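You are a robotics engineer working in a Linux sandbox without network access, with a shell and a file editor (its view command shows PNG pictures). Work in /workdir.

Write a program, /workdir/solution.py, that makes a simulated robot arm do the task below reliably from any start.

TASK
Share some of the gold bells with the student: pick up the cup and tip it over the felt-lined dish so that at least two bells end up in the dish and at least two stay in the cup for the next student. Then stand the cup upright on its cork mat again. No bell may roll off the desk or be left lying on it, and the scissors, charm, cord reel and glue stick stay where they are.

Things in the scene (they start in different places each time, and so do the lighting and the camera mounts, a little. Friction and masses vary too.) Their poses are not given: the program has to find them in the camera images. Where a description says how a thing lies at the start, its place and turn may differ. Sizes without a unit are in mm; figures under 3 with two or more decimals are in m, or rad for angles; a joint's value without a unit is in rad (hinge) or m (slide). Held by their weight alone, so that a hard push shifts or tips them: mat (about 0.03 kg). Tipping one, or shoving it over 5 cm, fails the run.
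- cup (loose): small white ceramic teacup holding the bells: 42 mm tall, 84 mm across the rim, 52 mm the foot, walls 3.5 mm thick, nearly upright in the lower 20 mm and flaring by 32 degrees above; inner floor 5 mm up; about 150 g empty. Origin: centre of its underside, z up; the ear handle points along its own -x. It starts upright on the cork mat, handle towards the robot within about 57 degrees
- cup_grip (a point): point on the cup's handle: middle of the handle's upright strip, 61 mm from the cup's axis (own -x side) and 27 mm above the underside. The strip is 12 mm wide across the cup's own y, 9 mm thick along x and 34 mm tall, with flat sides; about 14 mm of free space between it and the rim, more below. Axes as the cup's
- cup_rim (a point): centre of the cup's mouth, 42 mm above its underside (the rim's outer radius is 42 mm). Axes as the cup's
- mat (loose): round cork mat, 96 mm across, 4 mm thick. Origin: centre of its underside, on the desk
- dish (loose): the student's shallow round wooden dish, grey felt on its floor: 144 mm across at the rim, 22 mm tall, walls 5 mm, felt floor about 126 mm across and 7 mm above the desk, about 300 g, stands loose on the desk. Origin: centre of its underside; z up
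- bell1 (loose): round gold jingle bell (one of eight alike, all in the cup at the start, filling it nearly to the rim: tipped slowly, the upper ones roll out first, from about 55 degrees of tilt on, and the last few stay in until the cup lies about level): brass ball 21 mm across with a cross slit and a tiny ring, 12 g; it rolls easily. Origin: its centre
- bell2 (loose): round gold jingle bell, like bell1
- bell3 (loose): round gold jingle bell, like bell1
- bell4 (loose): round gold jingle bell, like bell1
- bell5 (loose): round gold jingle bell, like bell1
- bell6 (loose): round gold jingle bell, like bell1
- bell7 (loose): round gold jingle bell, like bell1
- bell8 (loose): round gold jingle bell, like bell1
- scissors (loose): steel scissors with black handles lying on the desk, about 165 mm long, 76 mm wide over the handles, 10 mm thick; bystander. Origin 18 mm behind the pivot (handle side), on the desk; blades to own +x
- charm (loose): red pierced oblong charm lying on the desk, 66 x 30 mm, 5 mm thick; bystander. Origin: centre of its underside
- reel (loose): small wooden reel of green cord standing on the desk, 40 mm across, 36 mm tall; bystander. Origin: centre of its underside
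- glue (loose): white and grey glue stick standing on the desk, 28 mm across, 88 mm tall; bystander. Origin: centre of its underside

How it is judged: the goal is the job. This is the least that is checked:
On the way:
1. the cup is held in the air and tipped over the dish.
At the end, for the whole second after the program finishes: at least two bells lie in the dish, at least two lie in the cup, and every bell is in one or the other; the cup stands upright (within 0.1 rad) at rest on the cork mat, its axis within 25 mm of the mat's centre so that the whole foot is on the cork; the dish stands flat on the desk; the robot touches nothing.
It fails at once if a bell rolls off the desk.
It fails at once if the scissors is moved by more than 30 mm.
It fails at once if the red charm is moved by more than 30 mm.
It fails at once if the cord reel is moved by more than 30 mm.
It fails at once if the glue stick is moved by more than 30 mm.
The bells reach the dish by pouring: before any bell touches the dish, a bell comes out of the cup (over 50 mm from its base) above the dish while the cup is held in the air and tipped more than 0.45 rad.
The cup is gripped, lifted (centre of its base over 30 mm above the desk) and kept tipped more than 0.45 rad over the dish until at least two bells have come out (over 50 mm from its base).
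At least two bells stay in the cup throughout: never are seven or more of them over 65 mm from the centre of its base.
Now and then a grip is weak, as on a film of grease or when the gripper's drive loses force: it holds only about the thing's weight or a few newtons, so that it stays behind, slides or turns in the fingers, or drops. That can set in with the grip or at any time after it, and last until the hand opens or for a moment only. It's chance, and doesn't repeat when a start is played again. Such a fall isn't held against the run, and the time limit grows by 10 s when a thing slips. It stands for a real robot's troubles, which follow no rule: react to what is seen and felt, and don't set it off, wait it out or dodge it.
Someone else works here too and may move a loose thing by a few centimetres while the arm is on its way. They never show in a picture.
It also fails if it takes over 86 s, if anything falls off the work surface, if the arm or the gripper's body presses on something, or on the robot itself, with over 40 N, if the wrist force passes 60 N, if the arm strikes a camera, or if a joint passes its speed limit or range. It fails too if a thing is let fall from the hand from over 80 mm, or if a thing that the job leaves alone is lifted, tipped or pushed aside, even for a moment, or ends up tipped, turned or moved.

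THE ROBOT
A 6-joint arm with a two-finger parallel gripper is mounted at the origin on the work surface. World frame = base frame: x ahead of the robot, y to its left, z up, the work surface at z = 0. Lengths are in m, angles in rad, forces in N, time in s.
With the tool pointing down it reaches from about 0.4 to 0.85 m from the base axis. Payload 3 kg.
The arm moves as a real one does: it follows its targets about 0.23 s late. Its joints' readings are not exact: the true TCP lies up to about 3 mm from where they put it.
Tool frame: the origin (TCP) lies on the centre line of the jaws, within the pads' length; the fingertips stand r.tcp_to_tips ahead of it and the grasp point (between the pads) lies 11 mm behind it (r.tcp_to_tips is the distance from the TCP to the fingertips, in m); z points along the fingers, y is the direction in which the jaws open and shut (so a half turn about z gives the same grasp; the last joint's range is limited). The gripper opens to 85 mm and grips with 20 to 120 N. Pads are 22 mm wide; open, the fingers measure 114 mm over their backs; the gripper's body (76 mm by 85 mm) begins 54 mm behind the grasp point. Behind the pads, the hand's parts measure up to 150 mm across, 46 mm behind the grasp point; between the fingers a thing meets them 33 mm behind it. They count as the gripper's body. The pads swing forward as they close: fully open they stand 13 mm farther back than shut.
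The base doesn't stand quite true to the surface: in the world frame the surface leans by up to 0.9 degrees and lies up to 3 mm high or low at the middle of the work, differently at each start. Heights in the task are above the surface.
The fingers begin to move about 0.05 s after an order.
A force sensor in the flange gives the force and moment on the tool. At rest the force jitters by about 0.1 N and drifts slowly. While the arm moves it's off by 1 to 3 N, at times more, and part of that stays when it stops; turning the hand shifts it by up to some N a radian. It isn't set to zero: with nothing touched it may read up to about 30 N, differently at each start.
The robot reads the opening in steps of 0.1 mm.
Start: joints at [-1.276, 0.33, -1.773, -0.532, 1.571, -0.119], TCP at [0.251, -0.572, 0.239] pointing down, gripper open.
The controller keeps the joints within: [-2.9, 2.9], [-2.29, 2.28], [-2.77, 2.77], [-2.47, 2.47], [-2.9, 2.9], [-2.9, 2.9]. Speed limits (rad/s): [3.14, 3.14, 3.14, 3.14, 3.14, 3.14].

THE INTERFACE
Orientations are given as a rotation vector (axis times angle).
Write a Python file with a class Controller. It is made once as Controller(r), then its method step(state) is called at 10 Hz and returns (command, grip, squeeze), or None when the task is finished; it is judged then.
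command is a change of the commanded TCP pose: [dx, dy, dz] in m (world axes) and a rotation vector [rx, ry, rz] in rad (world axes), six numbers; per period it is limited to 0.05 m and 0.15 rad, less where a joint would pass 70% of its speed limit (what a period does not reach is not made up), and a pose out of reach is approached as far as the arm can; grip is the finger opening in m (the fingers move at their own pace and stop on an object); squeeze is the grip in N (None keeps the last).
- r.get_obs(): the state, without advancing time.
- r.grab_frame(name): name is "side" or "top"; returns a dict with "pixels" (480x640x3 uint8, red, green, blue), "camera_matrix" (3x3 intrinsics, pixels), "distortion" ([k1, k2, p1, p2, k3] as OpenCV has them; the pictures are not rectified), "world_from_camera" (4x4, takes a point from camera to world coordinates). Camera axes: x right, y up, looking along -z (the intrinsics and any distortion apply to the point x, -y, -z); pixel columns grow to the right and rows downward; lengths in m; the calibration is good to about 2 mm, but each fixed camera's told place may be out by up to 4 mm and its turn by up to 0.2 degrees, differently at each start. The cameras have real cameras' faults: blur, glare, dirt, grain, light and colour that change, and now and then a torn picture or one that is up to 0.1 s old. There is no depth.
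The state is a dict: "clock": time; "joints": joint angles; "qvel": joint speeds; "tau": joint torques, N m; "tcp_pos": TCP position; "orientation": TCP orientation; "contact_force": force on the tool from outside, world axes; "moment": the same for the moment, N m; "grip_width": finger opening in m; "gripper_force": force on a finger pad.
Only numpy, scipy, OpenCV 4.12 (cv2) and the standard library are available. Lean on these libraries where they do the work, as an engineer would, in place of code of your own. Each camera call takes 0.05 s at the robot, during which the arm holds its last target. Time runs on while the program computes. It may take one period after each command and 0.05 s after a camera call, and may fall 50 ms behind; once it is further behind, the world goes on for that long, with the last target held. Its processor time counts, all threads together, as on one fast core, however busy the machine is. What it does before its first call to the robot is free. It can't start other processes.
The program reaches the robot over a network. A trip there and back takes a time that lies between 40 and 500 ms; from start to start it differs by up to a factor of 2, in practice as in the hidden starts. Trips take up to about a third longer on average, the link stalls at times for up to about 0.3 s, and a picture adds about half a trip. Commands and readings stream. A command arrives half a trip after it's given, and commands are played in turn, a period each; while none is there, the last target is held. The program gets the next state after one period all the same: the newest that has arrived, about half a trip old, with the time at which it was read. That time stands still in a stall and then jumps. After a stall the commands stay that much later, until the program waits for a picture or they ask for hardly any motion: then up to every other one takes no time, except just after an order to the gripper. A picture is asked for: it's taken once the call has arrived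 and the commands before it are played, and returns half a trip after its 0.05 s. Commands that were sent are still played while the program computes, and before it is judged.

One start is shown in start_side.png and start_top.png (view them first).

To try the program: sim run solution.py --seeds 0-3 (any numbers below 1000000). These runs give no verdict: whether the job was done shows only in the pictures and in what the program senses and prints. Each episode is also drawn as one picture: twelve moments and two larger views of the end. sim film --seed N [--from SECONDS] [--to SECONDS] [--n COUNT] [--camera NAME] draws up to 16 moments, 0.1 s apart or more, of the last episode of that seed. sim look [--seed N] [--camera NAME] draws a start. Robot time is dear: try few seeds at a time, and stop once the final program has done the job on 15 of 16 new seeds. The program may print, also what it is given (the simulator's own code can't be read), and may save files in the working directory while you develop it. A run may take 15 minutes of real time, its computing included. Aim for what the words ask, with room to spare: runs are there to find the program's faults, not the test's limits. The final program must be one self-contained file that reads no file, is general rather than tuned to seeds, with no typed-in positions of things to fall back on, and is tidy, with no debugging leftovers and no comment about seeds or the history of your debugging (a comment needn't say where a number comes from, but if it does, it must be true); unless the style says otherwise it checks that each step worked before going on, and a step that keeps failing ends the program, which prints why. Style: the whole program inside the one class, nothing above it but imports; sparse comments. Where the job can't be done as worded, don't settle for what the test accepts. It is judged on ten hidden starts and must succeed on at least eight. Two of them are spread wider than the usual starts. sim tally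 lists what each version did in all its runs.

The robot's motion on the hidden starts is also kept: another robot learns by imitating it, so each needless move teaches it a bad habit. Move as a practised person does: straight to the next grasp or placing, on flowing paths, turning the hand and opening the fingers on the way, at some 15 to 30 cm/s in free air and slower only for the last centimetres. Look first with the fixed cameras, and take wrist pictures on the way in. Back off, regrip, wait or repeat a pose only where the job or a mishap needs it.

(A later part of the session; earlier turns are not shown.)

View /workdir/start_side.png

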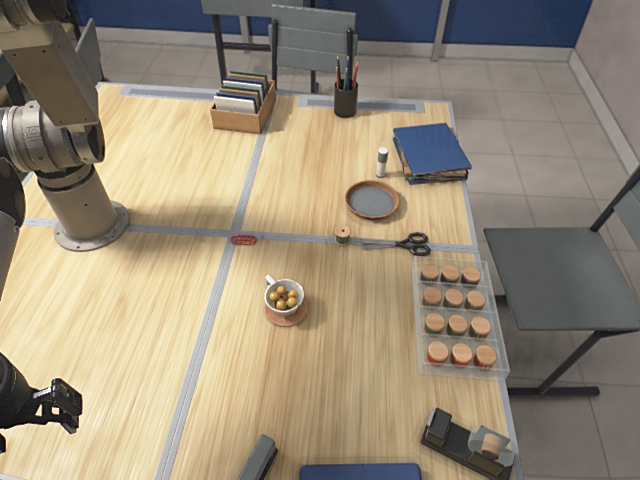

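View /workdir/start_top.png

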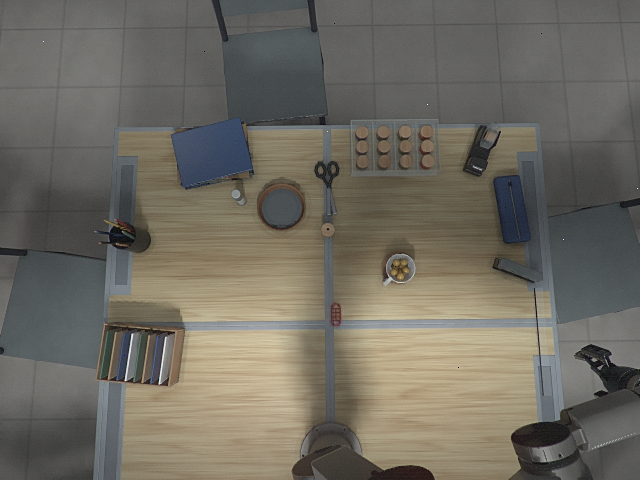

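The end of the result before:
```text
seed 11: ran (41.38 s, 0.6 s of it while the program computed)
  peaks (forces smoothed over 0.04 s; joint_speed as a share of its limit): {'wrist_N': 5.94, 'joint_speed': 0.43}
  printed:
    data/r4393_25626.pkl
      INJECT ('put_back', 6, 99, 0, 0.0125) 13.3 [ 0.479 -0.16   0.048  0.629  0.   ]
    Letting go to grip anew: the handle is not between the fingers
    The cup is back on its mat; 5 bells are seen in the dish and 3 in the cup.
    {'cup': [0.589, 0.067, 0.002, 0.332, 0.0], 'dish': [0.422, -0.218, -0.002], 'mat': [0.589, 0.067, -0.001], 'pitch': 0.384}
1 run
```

```bash
cd /workdir && md5sum solution.py && sim run solution.py --seeds 300-307 | tee f3.txt
```

```text
4870c66a60e121ec1f7327c4a0dc10d6  solution.py
seed 300: ran (19.0 s, 0.09 s of it while the program computed)
  peaks (forces smoothed over 0.04 s; joint_speed as a share of its limit): {'wrist_N': 5.68, 'joint_speed': 0.53}; upsets: ['dish was moved 15 mm at 6.7 s']
  printed:
    The cup is back on its mat; 5 bells are seen in the dish and 3 in the cup.
seed 301: ran (19.67 s, 0.09 s of it while the program computed)
  peaks (forces smoothed over 0.04 s; joint_speed as a share of its limit): {'wrist_N': 2.87, 'joint_speed': 0.28}; upsets: ['dish was moved 23 mm at 6.5 s']
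  printed:
    The cup is back on its mat; 6 bells are seen in the dish and 3 in the cup.
seed 302: ran (19.95 s, 0.07 s of it while the program computed)
  peaks (forces smoothed over 0.04 s; joint_speed as a share of its limit): {'wrist_N': 5.24, 'joint_speed': 0.39}; upsets: ['dish was moved 35 mm at 6.7 s']
  printed:
    The cup is back on its mat; 5 bells are seen in the dish and 3 in the cup.
seed 303: ran (18.77 s, 0.08 s of it while the program computed)
  peaks (forces smoothed over 0.04 s; joint_speed as a share of its limit): {'wrist_N': 2.74, 'joint_speed': 0.46}
  printed:
    The cup is back on its mat; 5 bells are seen in the dish and 4 in the cup.
seed 304: ran (19.7 s, 0.07 s of it while the program computed)
  peaks (forces smoothed over 0.04 s; joint_speed as a share of its limit): {'wrist_N': 2.86, 'joint_speed': 0.52}
  printed:
    The cup is back on its mat; 5 bells are seen in the dish and 3 in the cup.
seed 305: ran (21.83 s, 0.25 s of it while the program computed)
  peaks (forces smoothed over 0.04 s; joint_speed as a share of its limit): {'wrist_N': 4.19, 'joint_speed': 0.38}; upsets: ['dish was moved 32 mm at 2.8 s']
  printed:
    Letting go to grip anew: the grip is weak
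    The cup is back on its mat; 5 bells are seen in the dish and 3 in the cup.
seed 306: ran (16.72 s, 0.09 s of it while the program computed)
  peaks (forces smoothed over 0.04 s; joint_speed as a share of its limit): {'wrist_N': 4.16, 'joint_speed': 0.53}; upsets: ['dish was moved 31 mm at 2.6 s']
  printed:
    The cup is back on its mat; 5 bells are seen in the dish and 3 in the cup.
seed 307: ran (21.38 s, 0.1 s of it while the program computed)
  peaks (forces smoothed over 0.04 s; joint_speed as a share of its limit): {'wrist_N': 4.74, 'joint_speed': 0.46}
  printed:
    The cup is back on its mat; 5 bells are seen in the dish and 3 in the cup.
seed 300 drawn, picture: /workdir/pics/film_114_300.png
seed 301 drawn, picture: /workdir/pics/film_114_301.png
seed 302 drawn, picture: /workdir/pics/film_114_302.png
seed 303 drawn, picture: /workdir/pics/film_114_303.png
seed 304 drawn, picture: /workdir/pics/film_114_304.png
seed 305 drawn, picture: /workdir/pics/film_114_305.png
seed 306 drawn, picture: /workdir/pics/film_114_306.png
seed 307 drawn, picture: /workdir/pics/film_114_307.png
8 run
```

```bash
cd /workdir && sim run solution.py --seeds 308-315 | tee f4.txt; cat > ends.py <<'EOF'
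import cv2,sys,glob,numpy as np
ims=[]
for s in sys.argv[2:]:
    f=sorted(glob.glob(f'pics/film_*_{s}.png'))[-1]; im=cv2.imread(f)[675:,:600][90:340,80:520]
    im=cv2.resize(im,None,fx=1.8,fy=1.8,interpolation=cv2.INTER_CUBIC); cv2.putText(im,s,(5,25),0,.9,(0,0,255),2); ims.append(im)
cv2.imwrite(sys.argv[1],np.vstack([np.hstack(ims[i:i+2]) for i in range(0,len(ims),2)]))
EOF
python3 ends.py pics/e1.png 300 301 302 303 304 305 306 307;python3 ends.py pics/e2.png 308 309 310 311 312 313 314 315
```

View /workdir/pics/e1.png

View /workdir/pics/e2.png

```text
seed 308: ran (18.52 s, 0.08 s of it while the program computed)
  peaks (forces smoothed over 0.04 s; joint_speed as a share of its limit): {'wrist_N': 3.22, 'joint_speed': 0.51}; upsets: ['dish was moved 21 mm at 6.9 s']
  printed:
    The cup is back on its mat; 5 bells are seen in the dish and 3 in the cup.
seed 309: ran (17.0 s, 0.07 s of it while the program computed)
  peaks (forces smoothed over 0.04 s; joint_speed as a share of its limit): {'wrist_N': 3.81, 'joint_speed': 0.35}
  printed:
    The cup is back on its mat; 5 bells are seen in the dish and 3 in the cup.
seed 310: ran (21.62 s, 0.07 s of it while the program computed)
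  peaks (forces smoothed over 0.04 s; joint_speed as a share of its limit): {'wrist_N': 4.63, 'joint_speed': 0.33}
  printed:
    The cup is back on its mat; 5 bells are seen in the dish and 3 in the cup.
seed 311: ran (18.92 s, 0.09 s of it while the program computed)
  peaks (forces smoothed over 0.04 s; joint_speed as a share of its limit): {'wrist_N': 3.03, 'joint_speed': 0.5}
  printed:
    The cup is back on its mat; 5 bells are seen in the dish and 3 in the cup.
seed 312: ran (23.12 s, 0.09 s of it while the program computed)
  peaks (forces smoothed over 0.04 s; joint_speed as a share of its limit): {'wrist_N': 5.28, 'joint_speed': 0.49}; upsets: ['dish was moved 31 mm at 7.9 s']
  printed:
    The cup is back on its mat; 5 bells are seen in the dish and 3 in the cup.
seed 313: ran (22.14 s, 0.08 s of it while the program computed)
  peaks (forces smoothed over 0.04 s; joint_speed as a share of its limit): {'wrist_N': 6.02, 'joint_speed': 0.45}; upsets: ['dish was moved 16 mm at 2.0 s']
  printed:
    The cup is back on its mat; 5 bells are seen in the dish and 4 in the cup.
seed 314: ran (19.01 s, 0.07 s of it while the program computed)
  peaks (forces smoothed over 0.04 s; joint_speed as a share of its limit): {'wrist_N': 5.55, 'joint_speed': 0.53}; upsets: ['dish was moved 18 mm at 6.7 s']
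  printed:
    The cup is back on its mat; 5 bells are seen in the dish and 3 in the cup.
seed 315: ran (18.89 s, 0.09 s of it while the program computed)
  peaks (forces smoothed over 0.04 s; joint_speed as a share of its limit): {'wrist_N': 16.59, 'joint_speed': 0.27}
  printed:
    The cup is back on its mat; 5 bells are seen in the dish and 3 in the cup.
seed 308 drawn, picture: /workdir/pics/film_122_308.png
seed 309 drawn, picture: /workdir/pics/film_122_309.png
seed 310 drawn, picture: /workdir/pics/film_122_310.png
seed 311 drawn, picture: /workdir/pics/film_122_311.png
seed 312 drawn, picture: /workdir/pics/film_122_312.png
seed 313 drawn, picture: /workdir/pics/film_122_313.png
seed 314 drawn, picture: /workdir/pics/film_122_314.png
seed 315 drawn, picture: /workdir/pics/film_122_315.png
8 run
```

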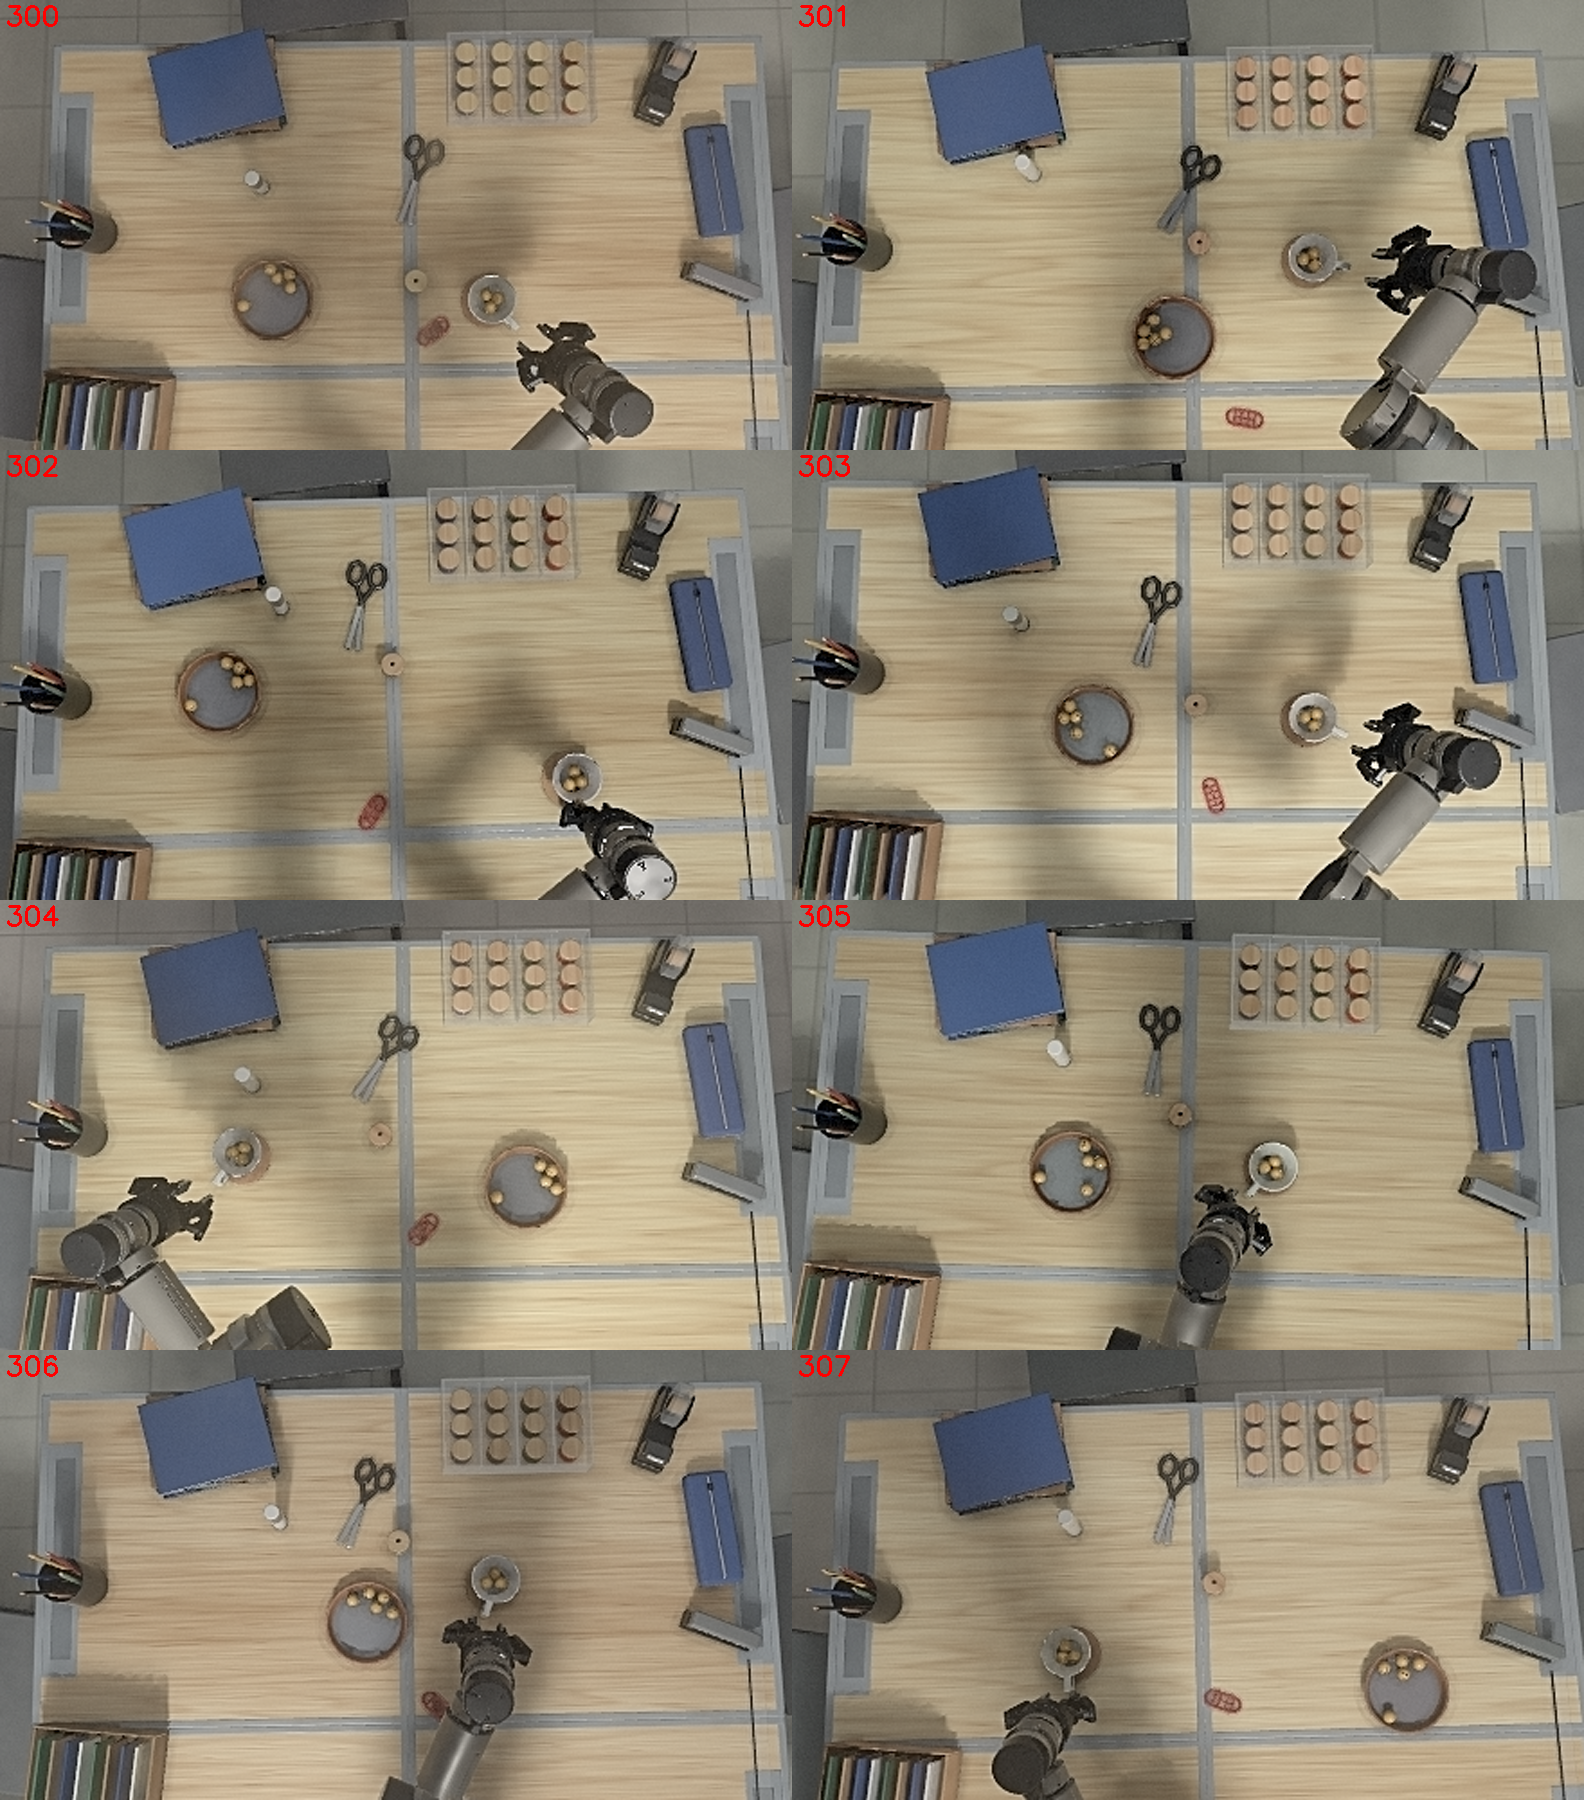

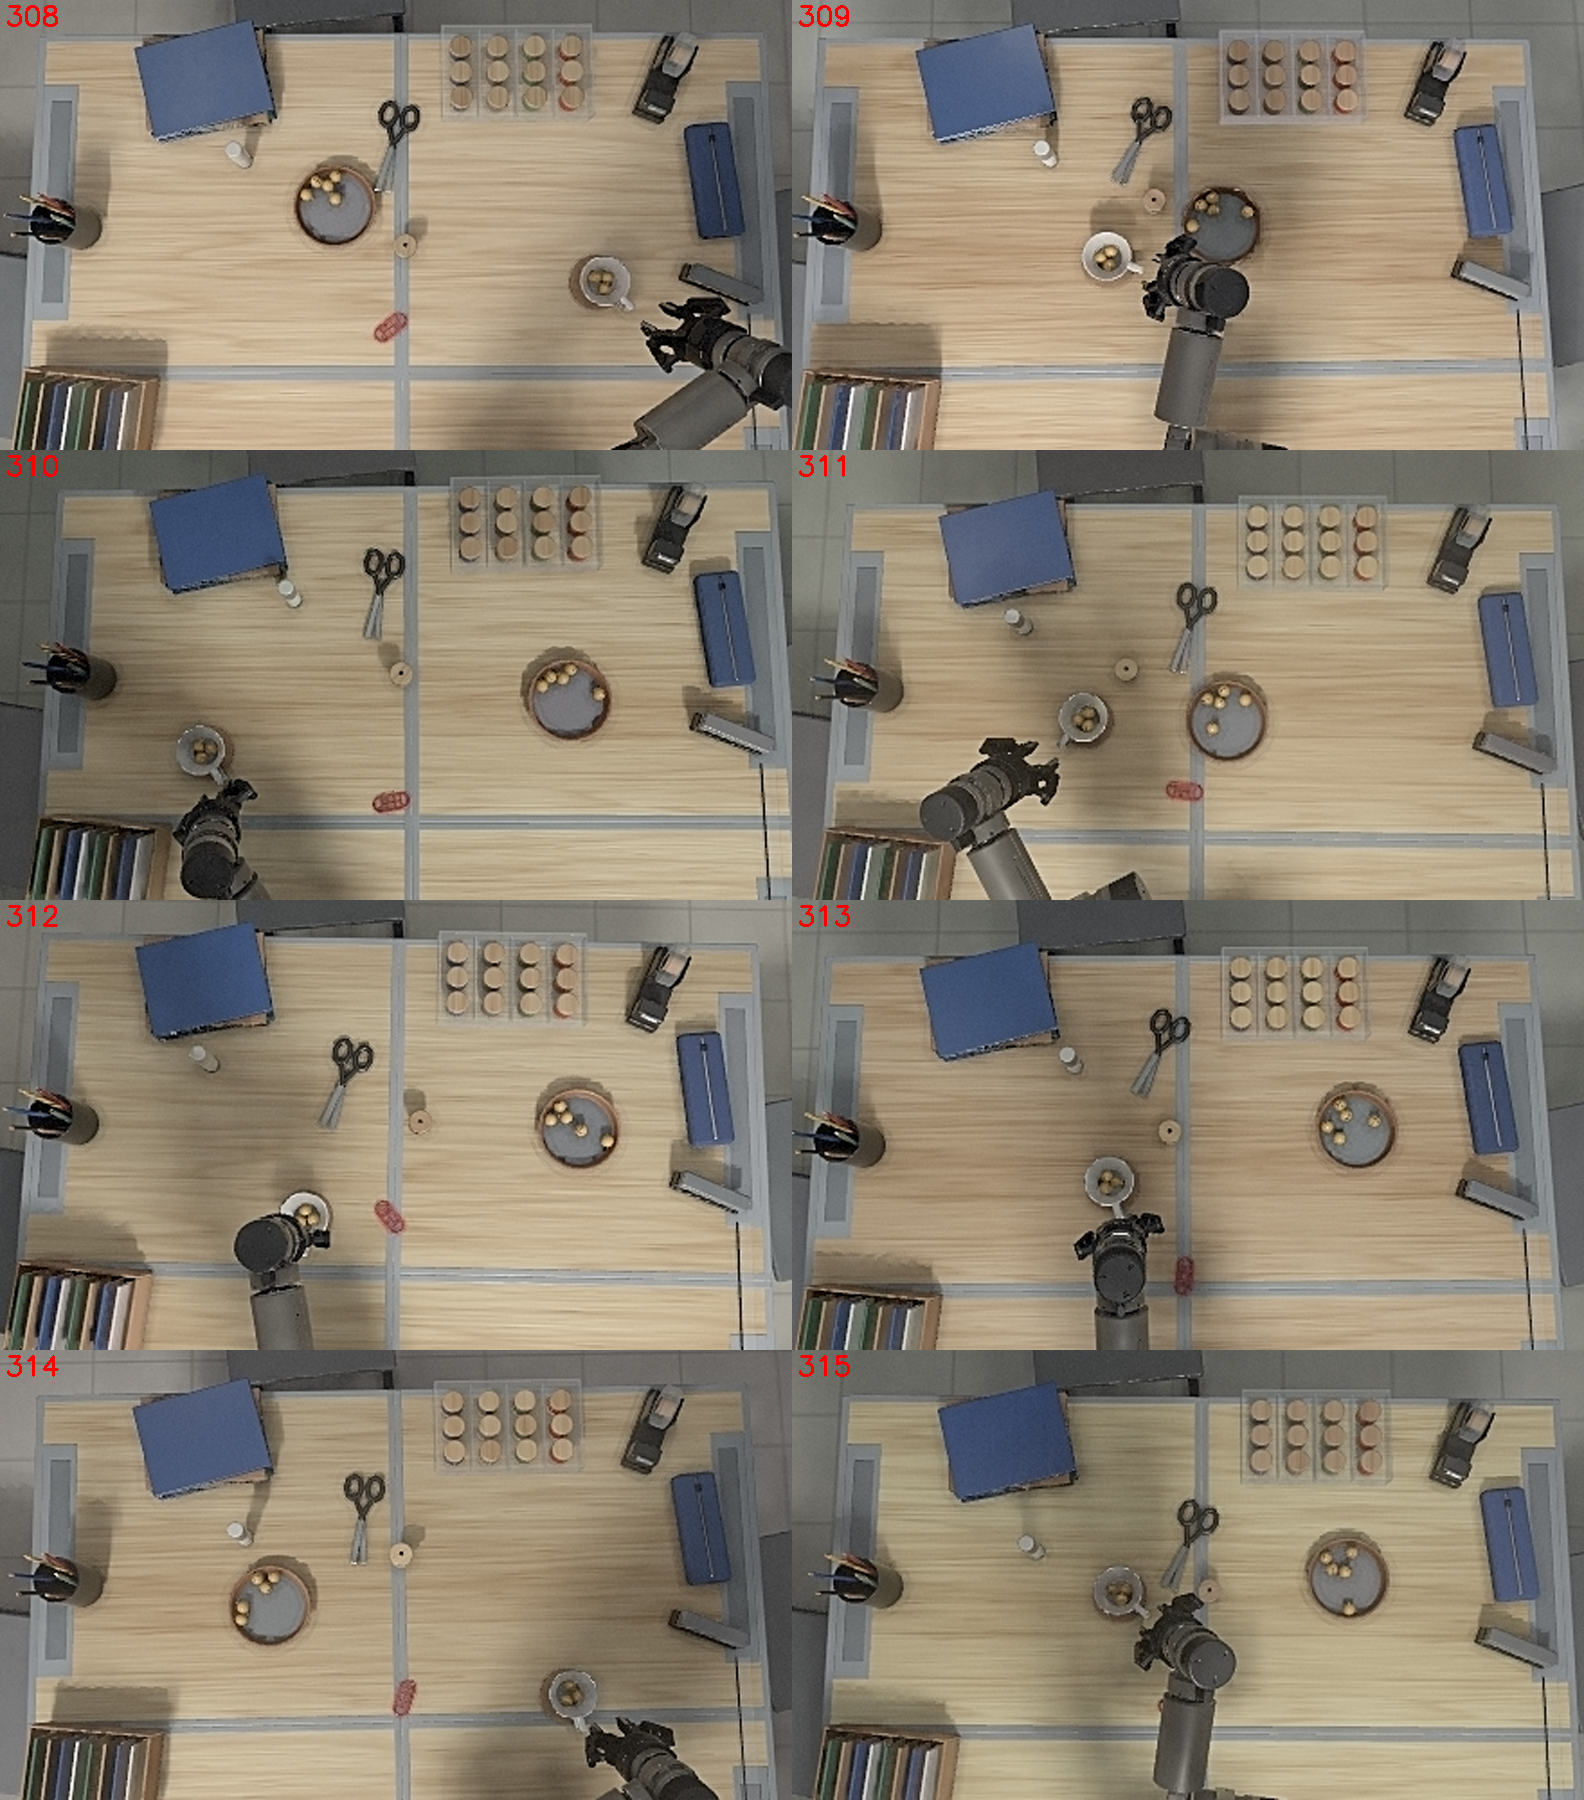

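View /workdir/pics/film_122_315.png

```bash
cd /workdir && cat > cmp.py <<'EOF'
import cv2,glob,numpy as np
T=[]
for s in range(300,316):
    im=cv2.imread(sorted(glob.glob(f'pics/film_*_{s}.png'))[-1])
    a=im[:225,:300];b=im[450:675,900:1200]
    g=lambda x:(lambda y:np.uint8(np.clip(y/np.median(y)*150,0,255)))(cv2.cvtColor(x,6).astype(float))
    t=np.dstack([g(b),g(b),g(a)])[65:185,85:225]
    t=cv2.resize(t,None,fx=3,fy=3,interpolation=2);cv2.putText(t,str(s),(3,20),0,.7,(0,255,255),2);T.append(t)
cv2.imwrite('pics/c.png',np.vstack([np.hstack(T[i:i+4]) for i in range(0,16,4)]))
EOF
python3 cmp.py; sim tally | tail -15; md5sum solution.py; grep -n -i 'seed\|debug\|todo' solution.py; python3 -m pyflakes solution.py 2>&1 | head -3
```

View /workdir/pics/c.png

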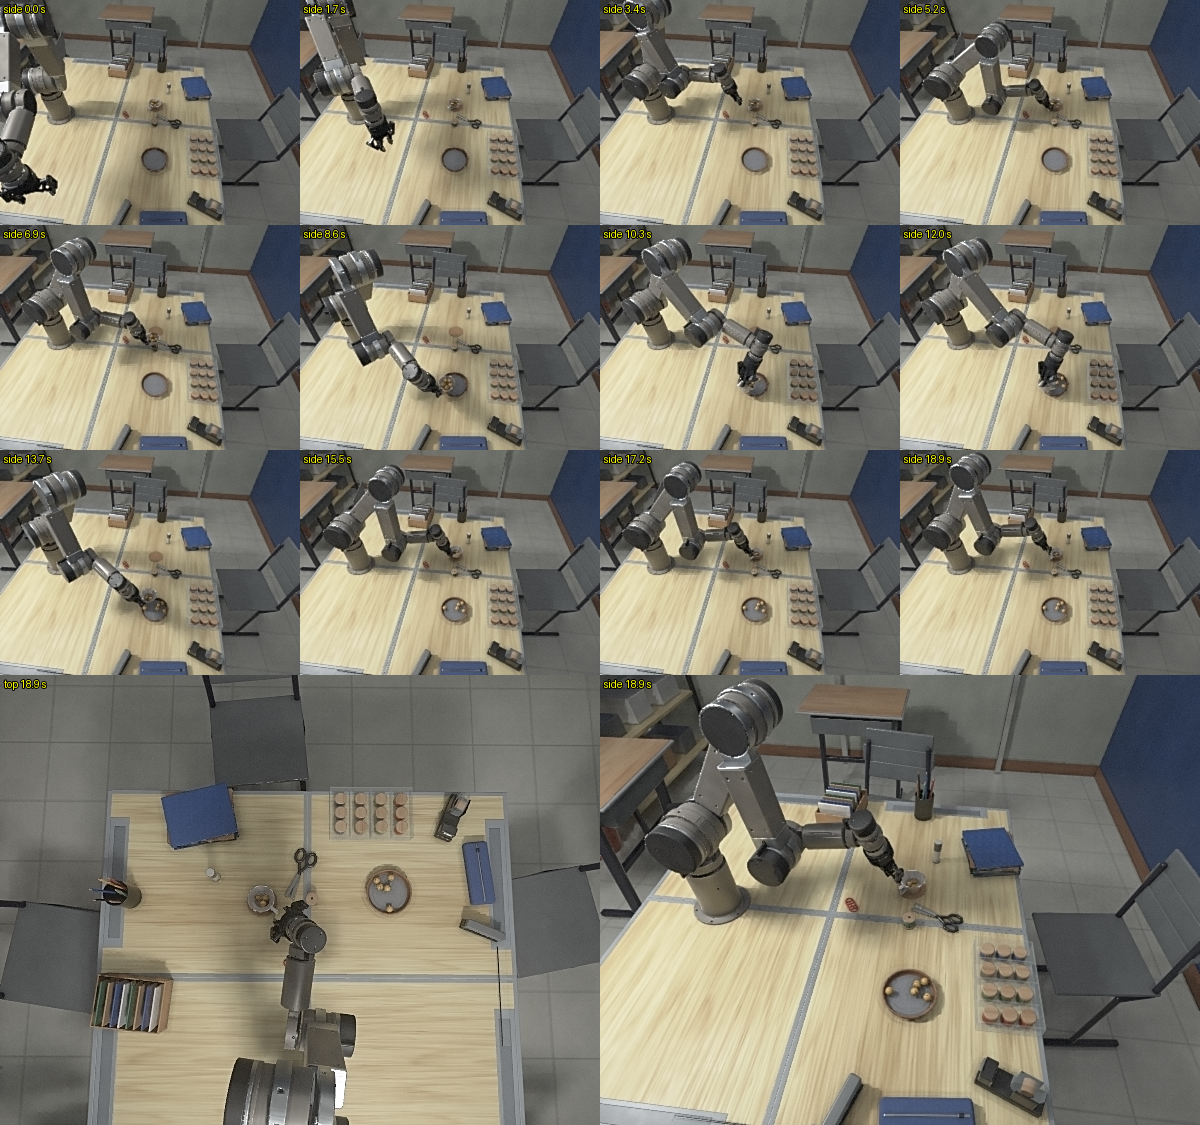

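```text
versions 1-10: 47 runs
version 11, probe.py: 24 runs, on seeds 20-43; peak wrist force 0 N, highest fall 0 mm, largest shift of a thing to be left alone 0 mm
version 12, dev.py: 6 runs, on seeds 24,28,31,39-40,102; peak wrist force 16 N, highest fall 29 mm, largest shift of a thing to be left alone 0 mm
version 13, solution.py: 16 runs, on seeds 200-215; peak wrist force 60 N, highest fall 37 mm, largest shift of a thing to be left alone 0 mm
version 14, dev.py: 1 runs, on seeds 209; peak wrist force 6 N, highest fall 25 mm, largest shift of a thing to be left alone 0 mm
version 15, dev.py: 1 runs, on seeds 209; peak wrist force 4 N, highest fall 25 mm, largest shift of a thing to be left alone 0 mm
version 16, dev.py: 3 runs, on seeds 1,11,209; peak wrist force 32 N, highest fall 25 mm, largest shift of a thing to be left alone 0 mm
version 17, dev.py: 2 runs, on seeds 11,209; peak wrist force 60 N, highest fall 31 mm, largest shift of a thing to be left alone 0 mm
version 18, dev.py: 2 runs, on seeds 10-11; peak wrist force 18 N, highest fall 24 mm, largest shift of a thing to be left alone 0 mm
version 19, dev.py: 2 runs, on seeds 10-11; peak wrist force 18 N, highest fall 27 mm, largest shift of a thing to be left alone 0 mm
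version 20, dev.py: 1 runs, on seeds 11; peak wrist force 30 N, highest fall 27 mm, largest shift of a thing to be left alone 0 mm
version 21, dev.py: 1 runs, on seeds 11; peak wrist force 6 N, highest fall 27 mm, largest shift of a thing to be left alone 0 mm
version 22, solution.py as it stands: 16 runs, on seeds 300-315; peak wrist force 17 N, highest fall 31 mm, largest shift of a thing to be left alone 0 mm
4870c66a60e121ec1f7327c4a0dc10d6  solution.py
```

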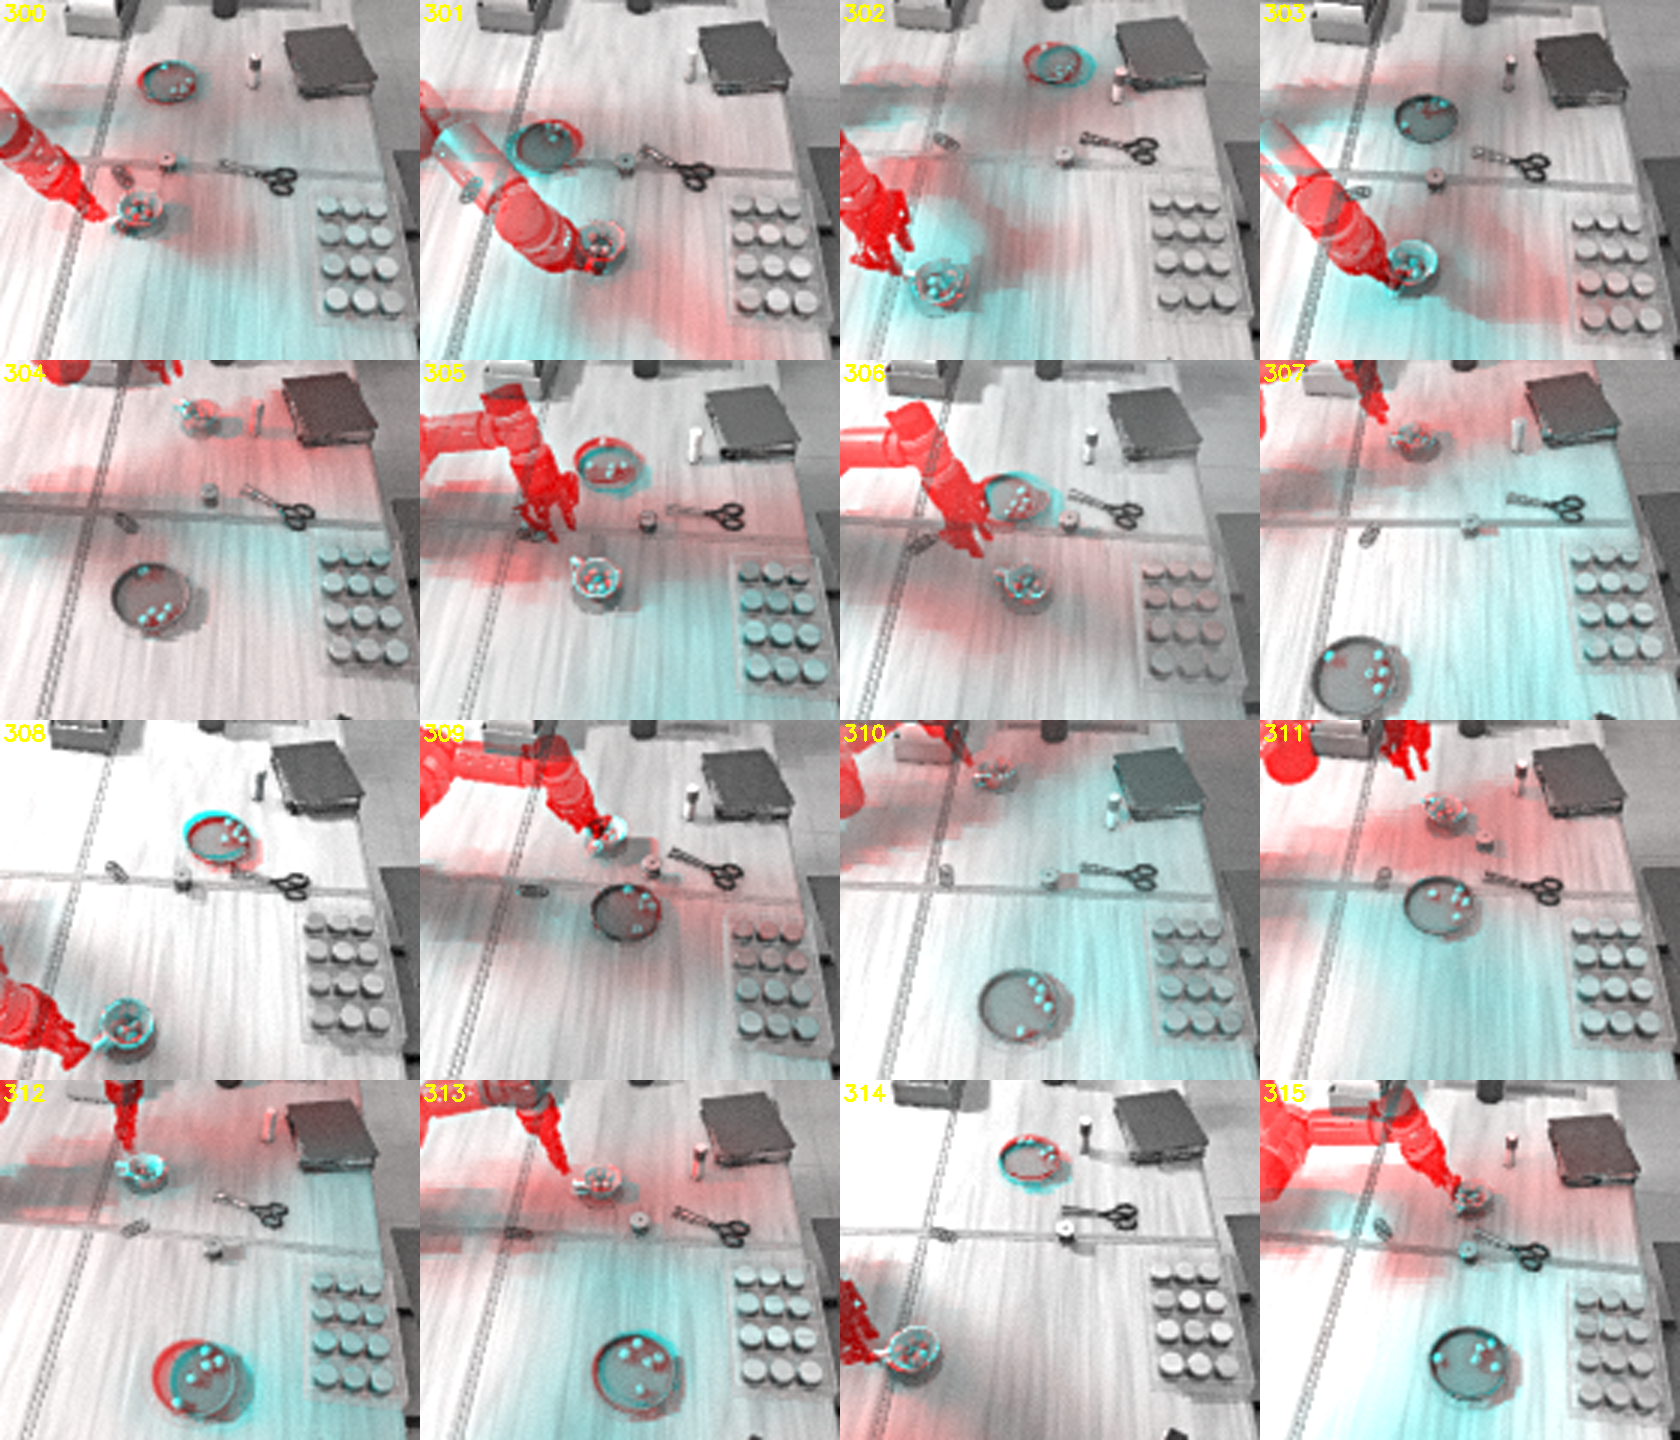

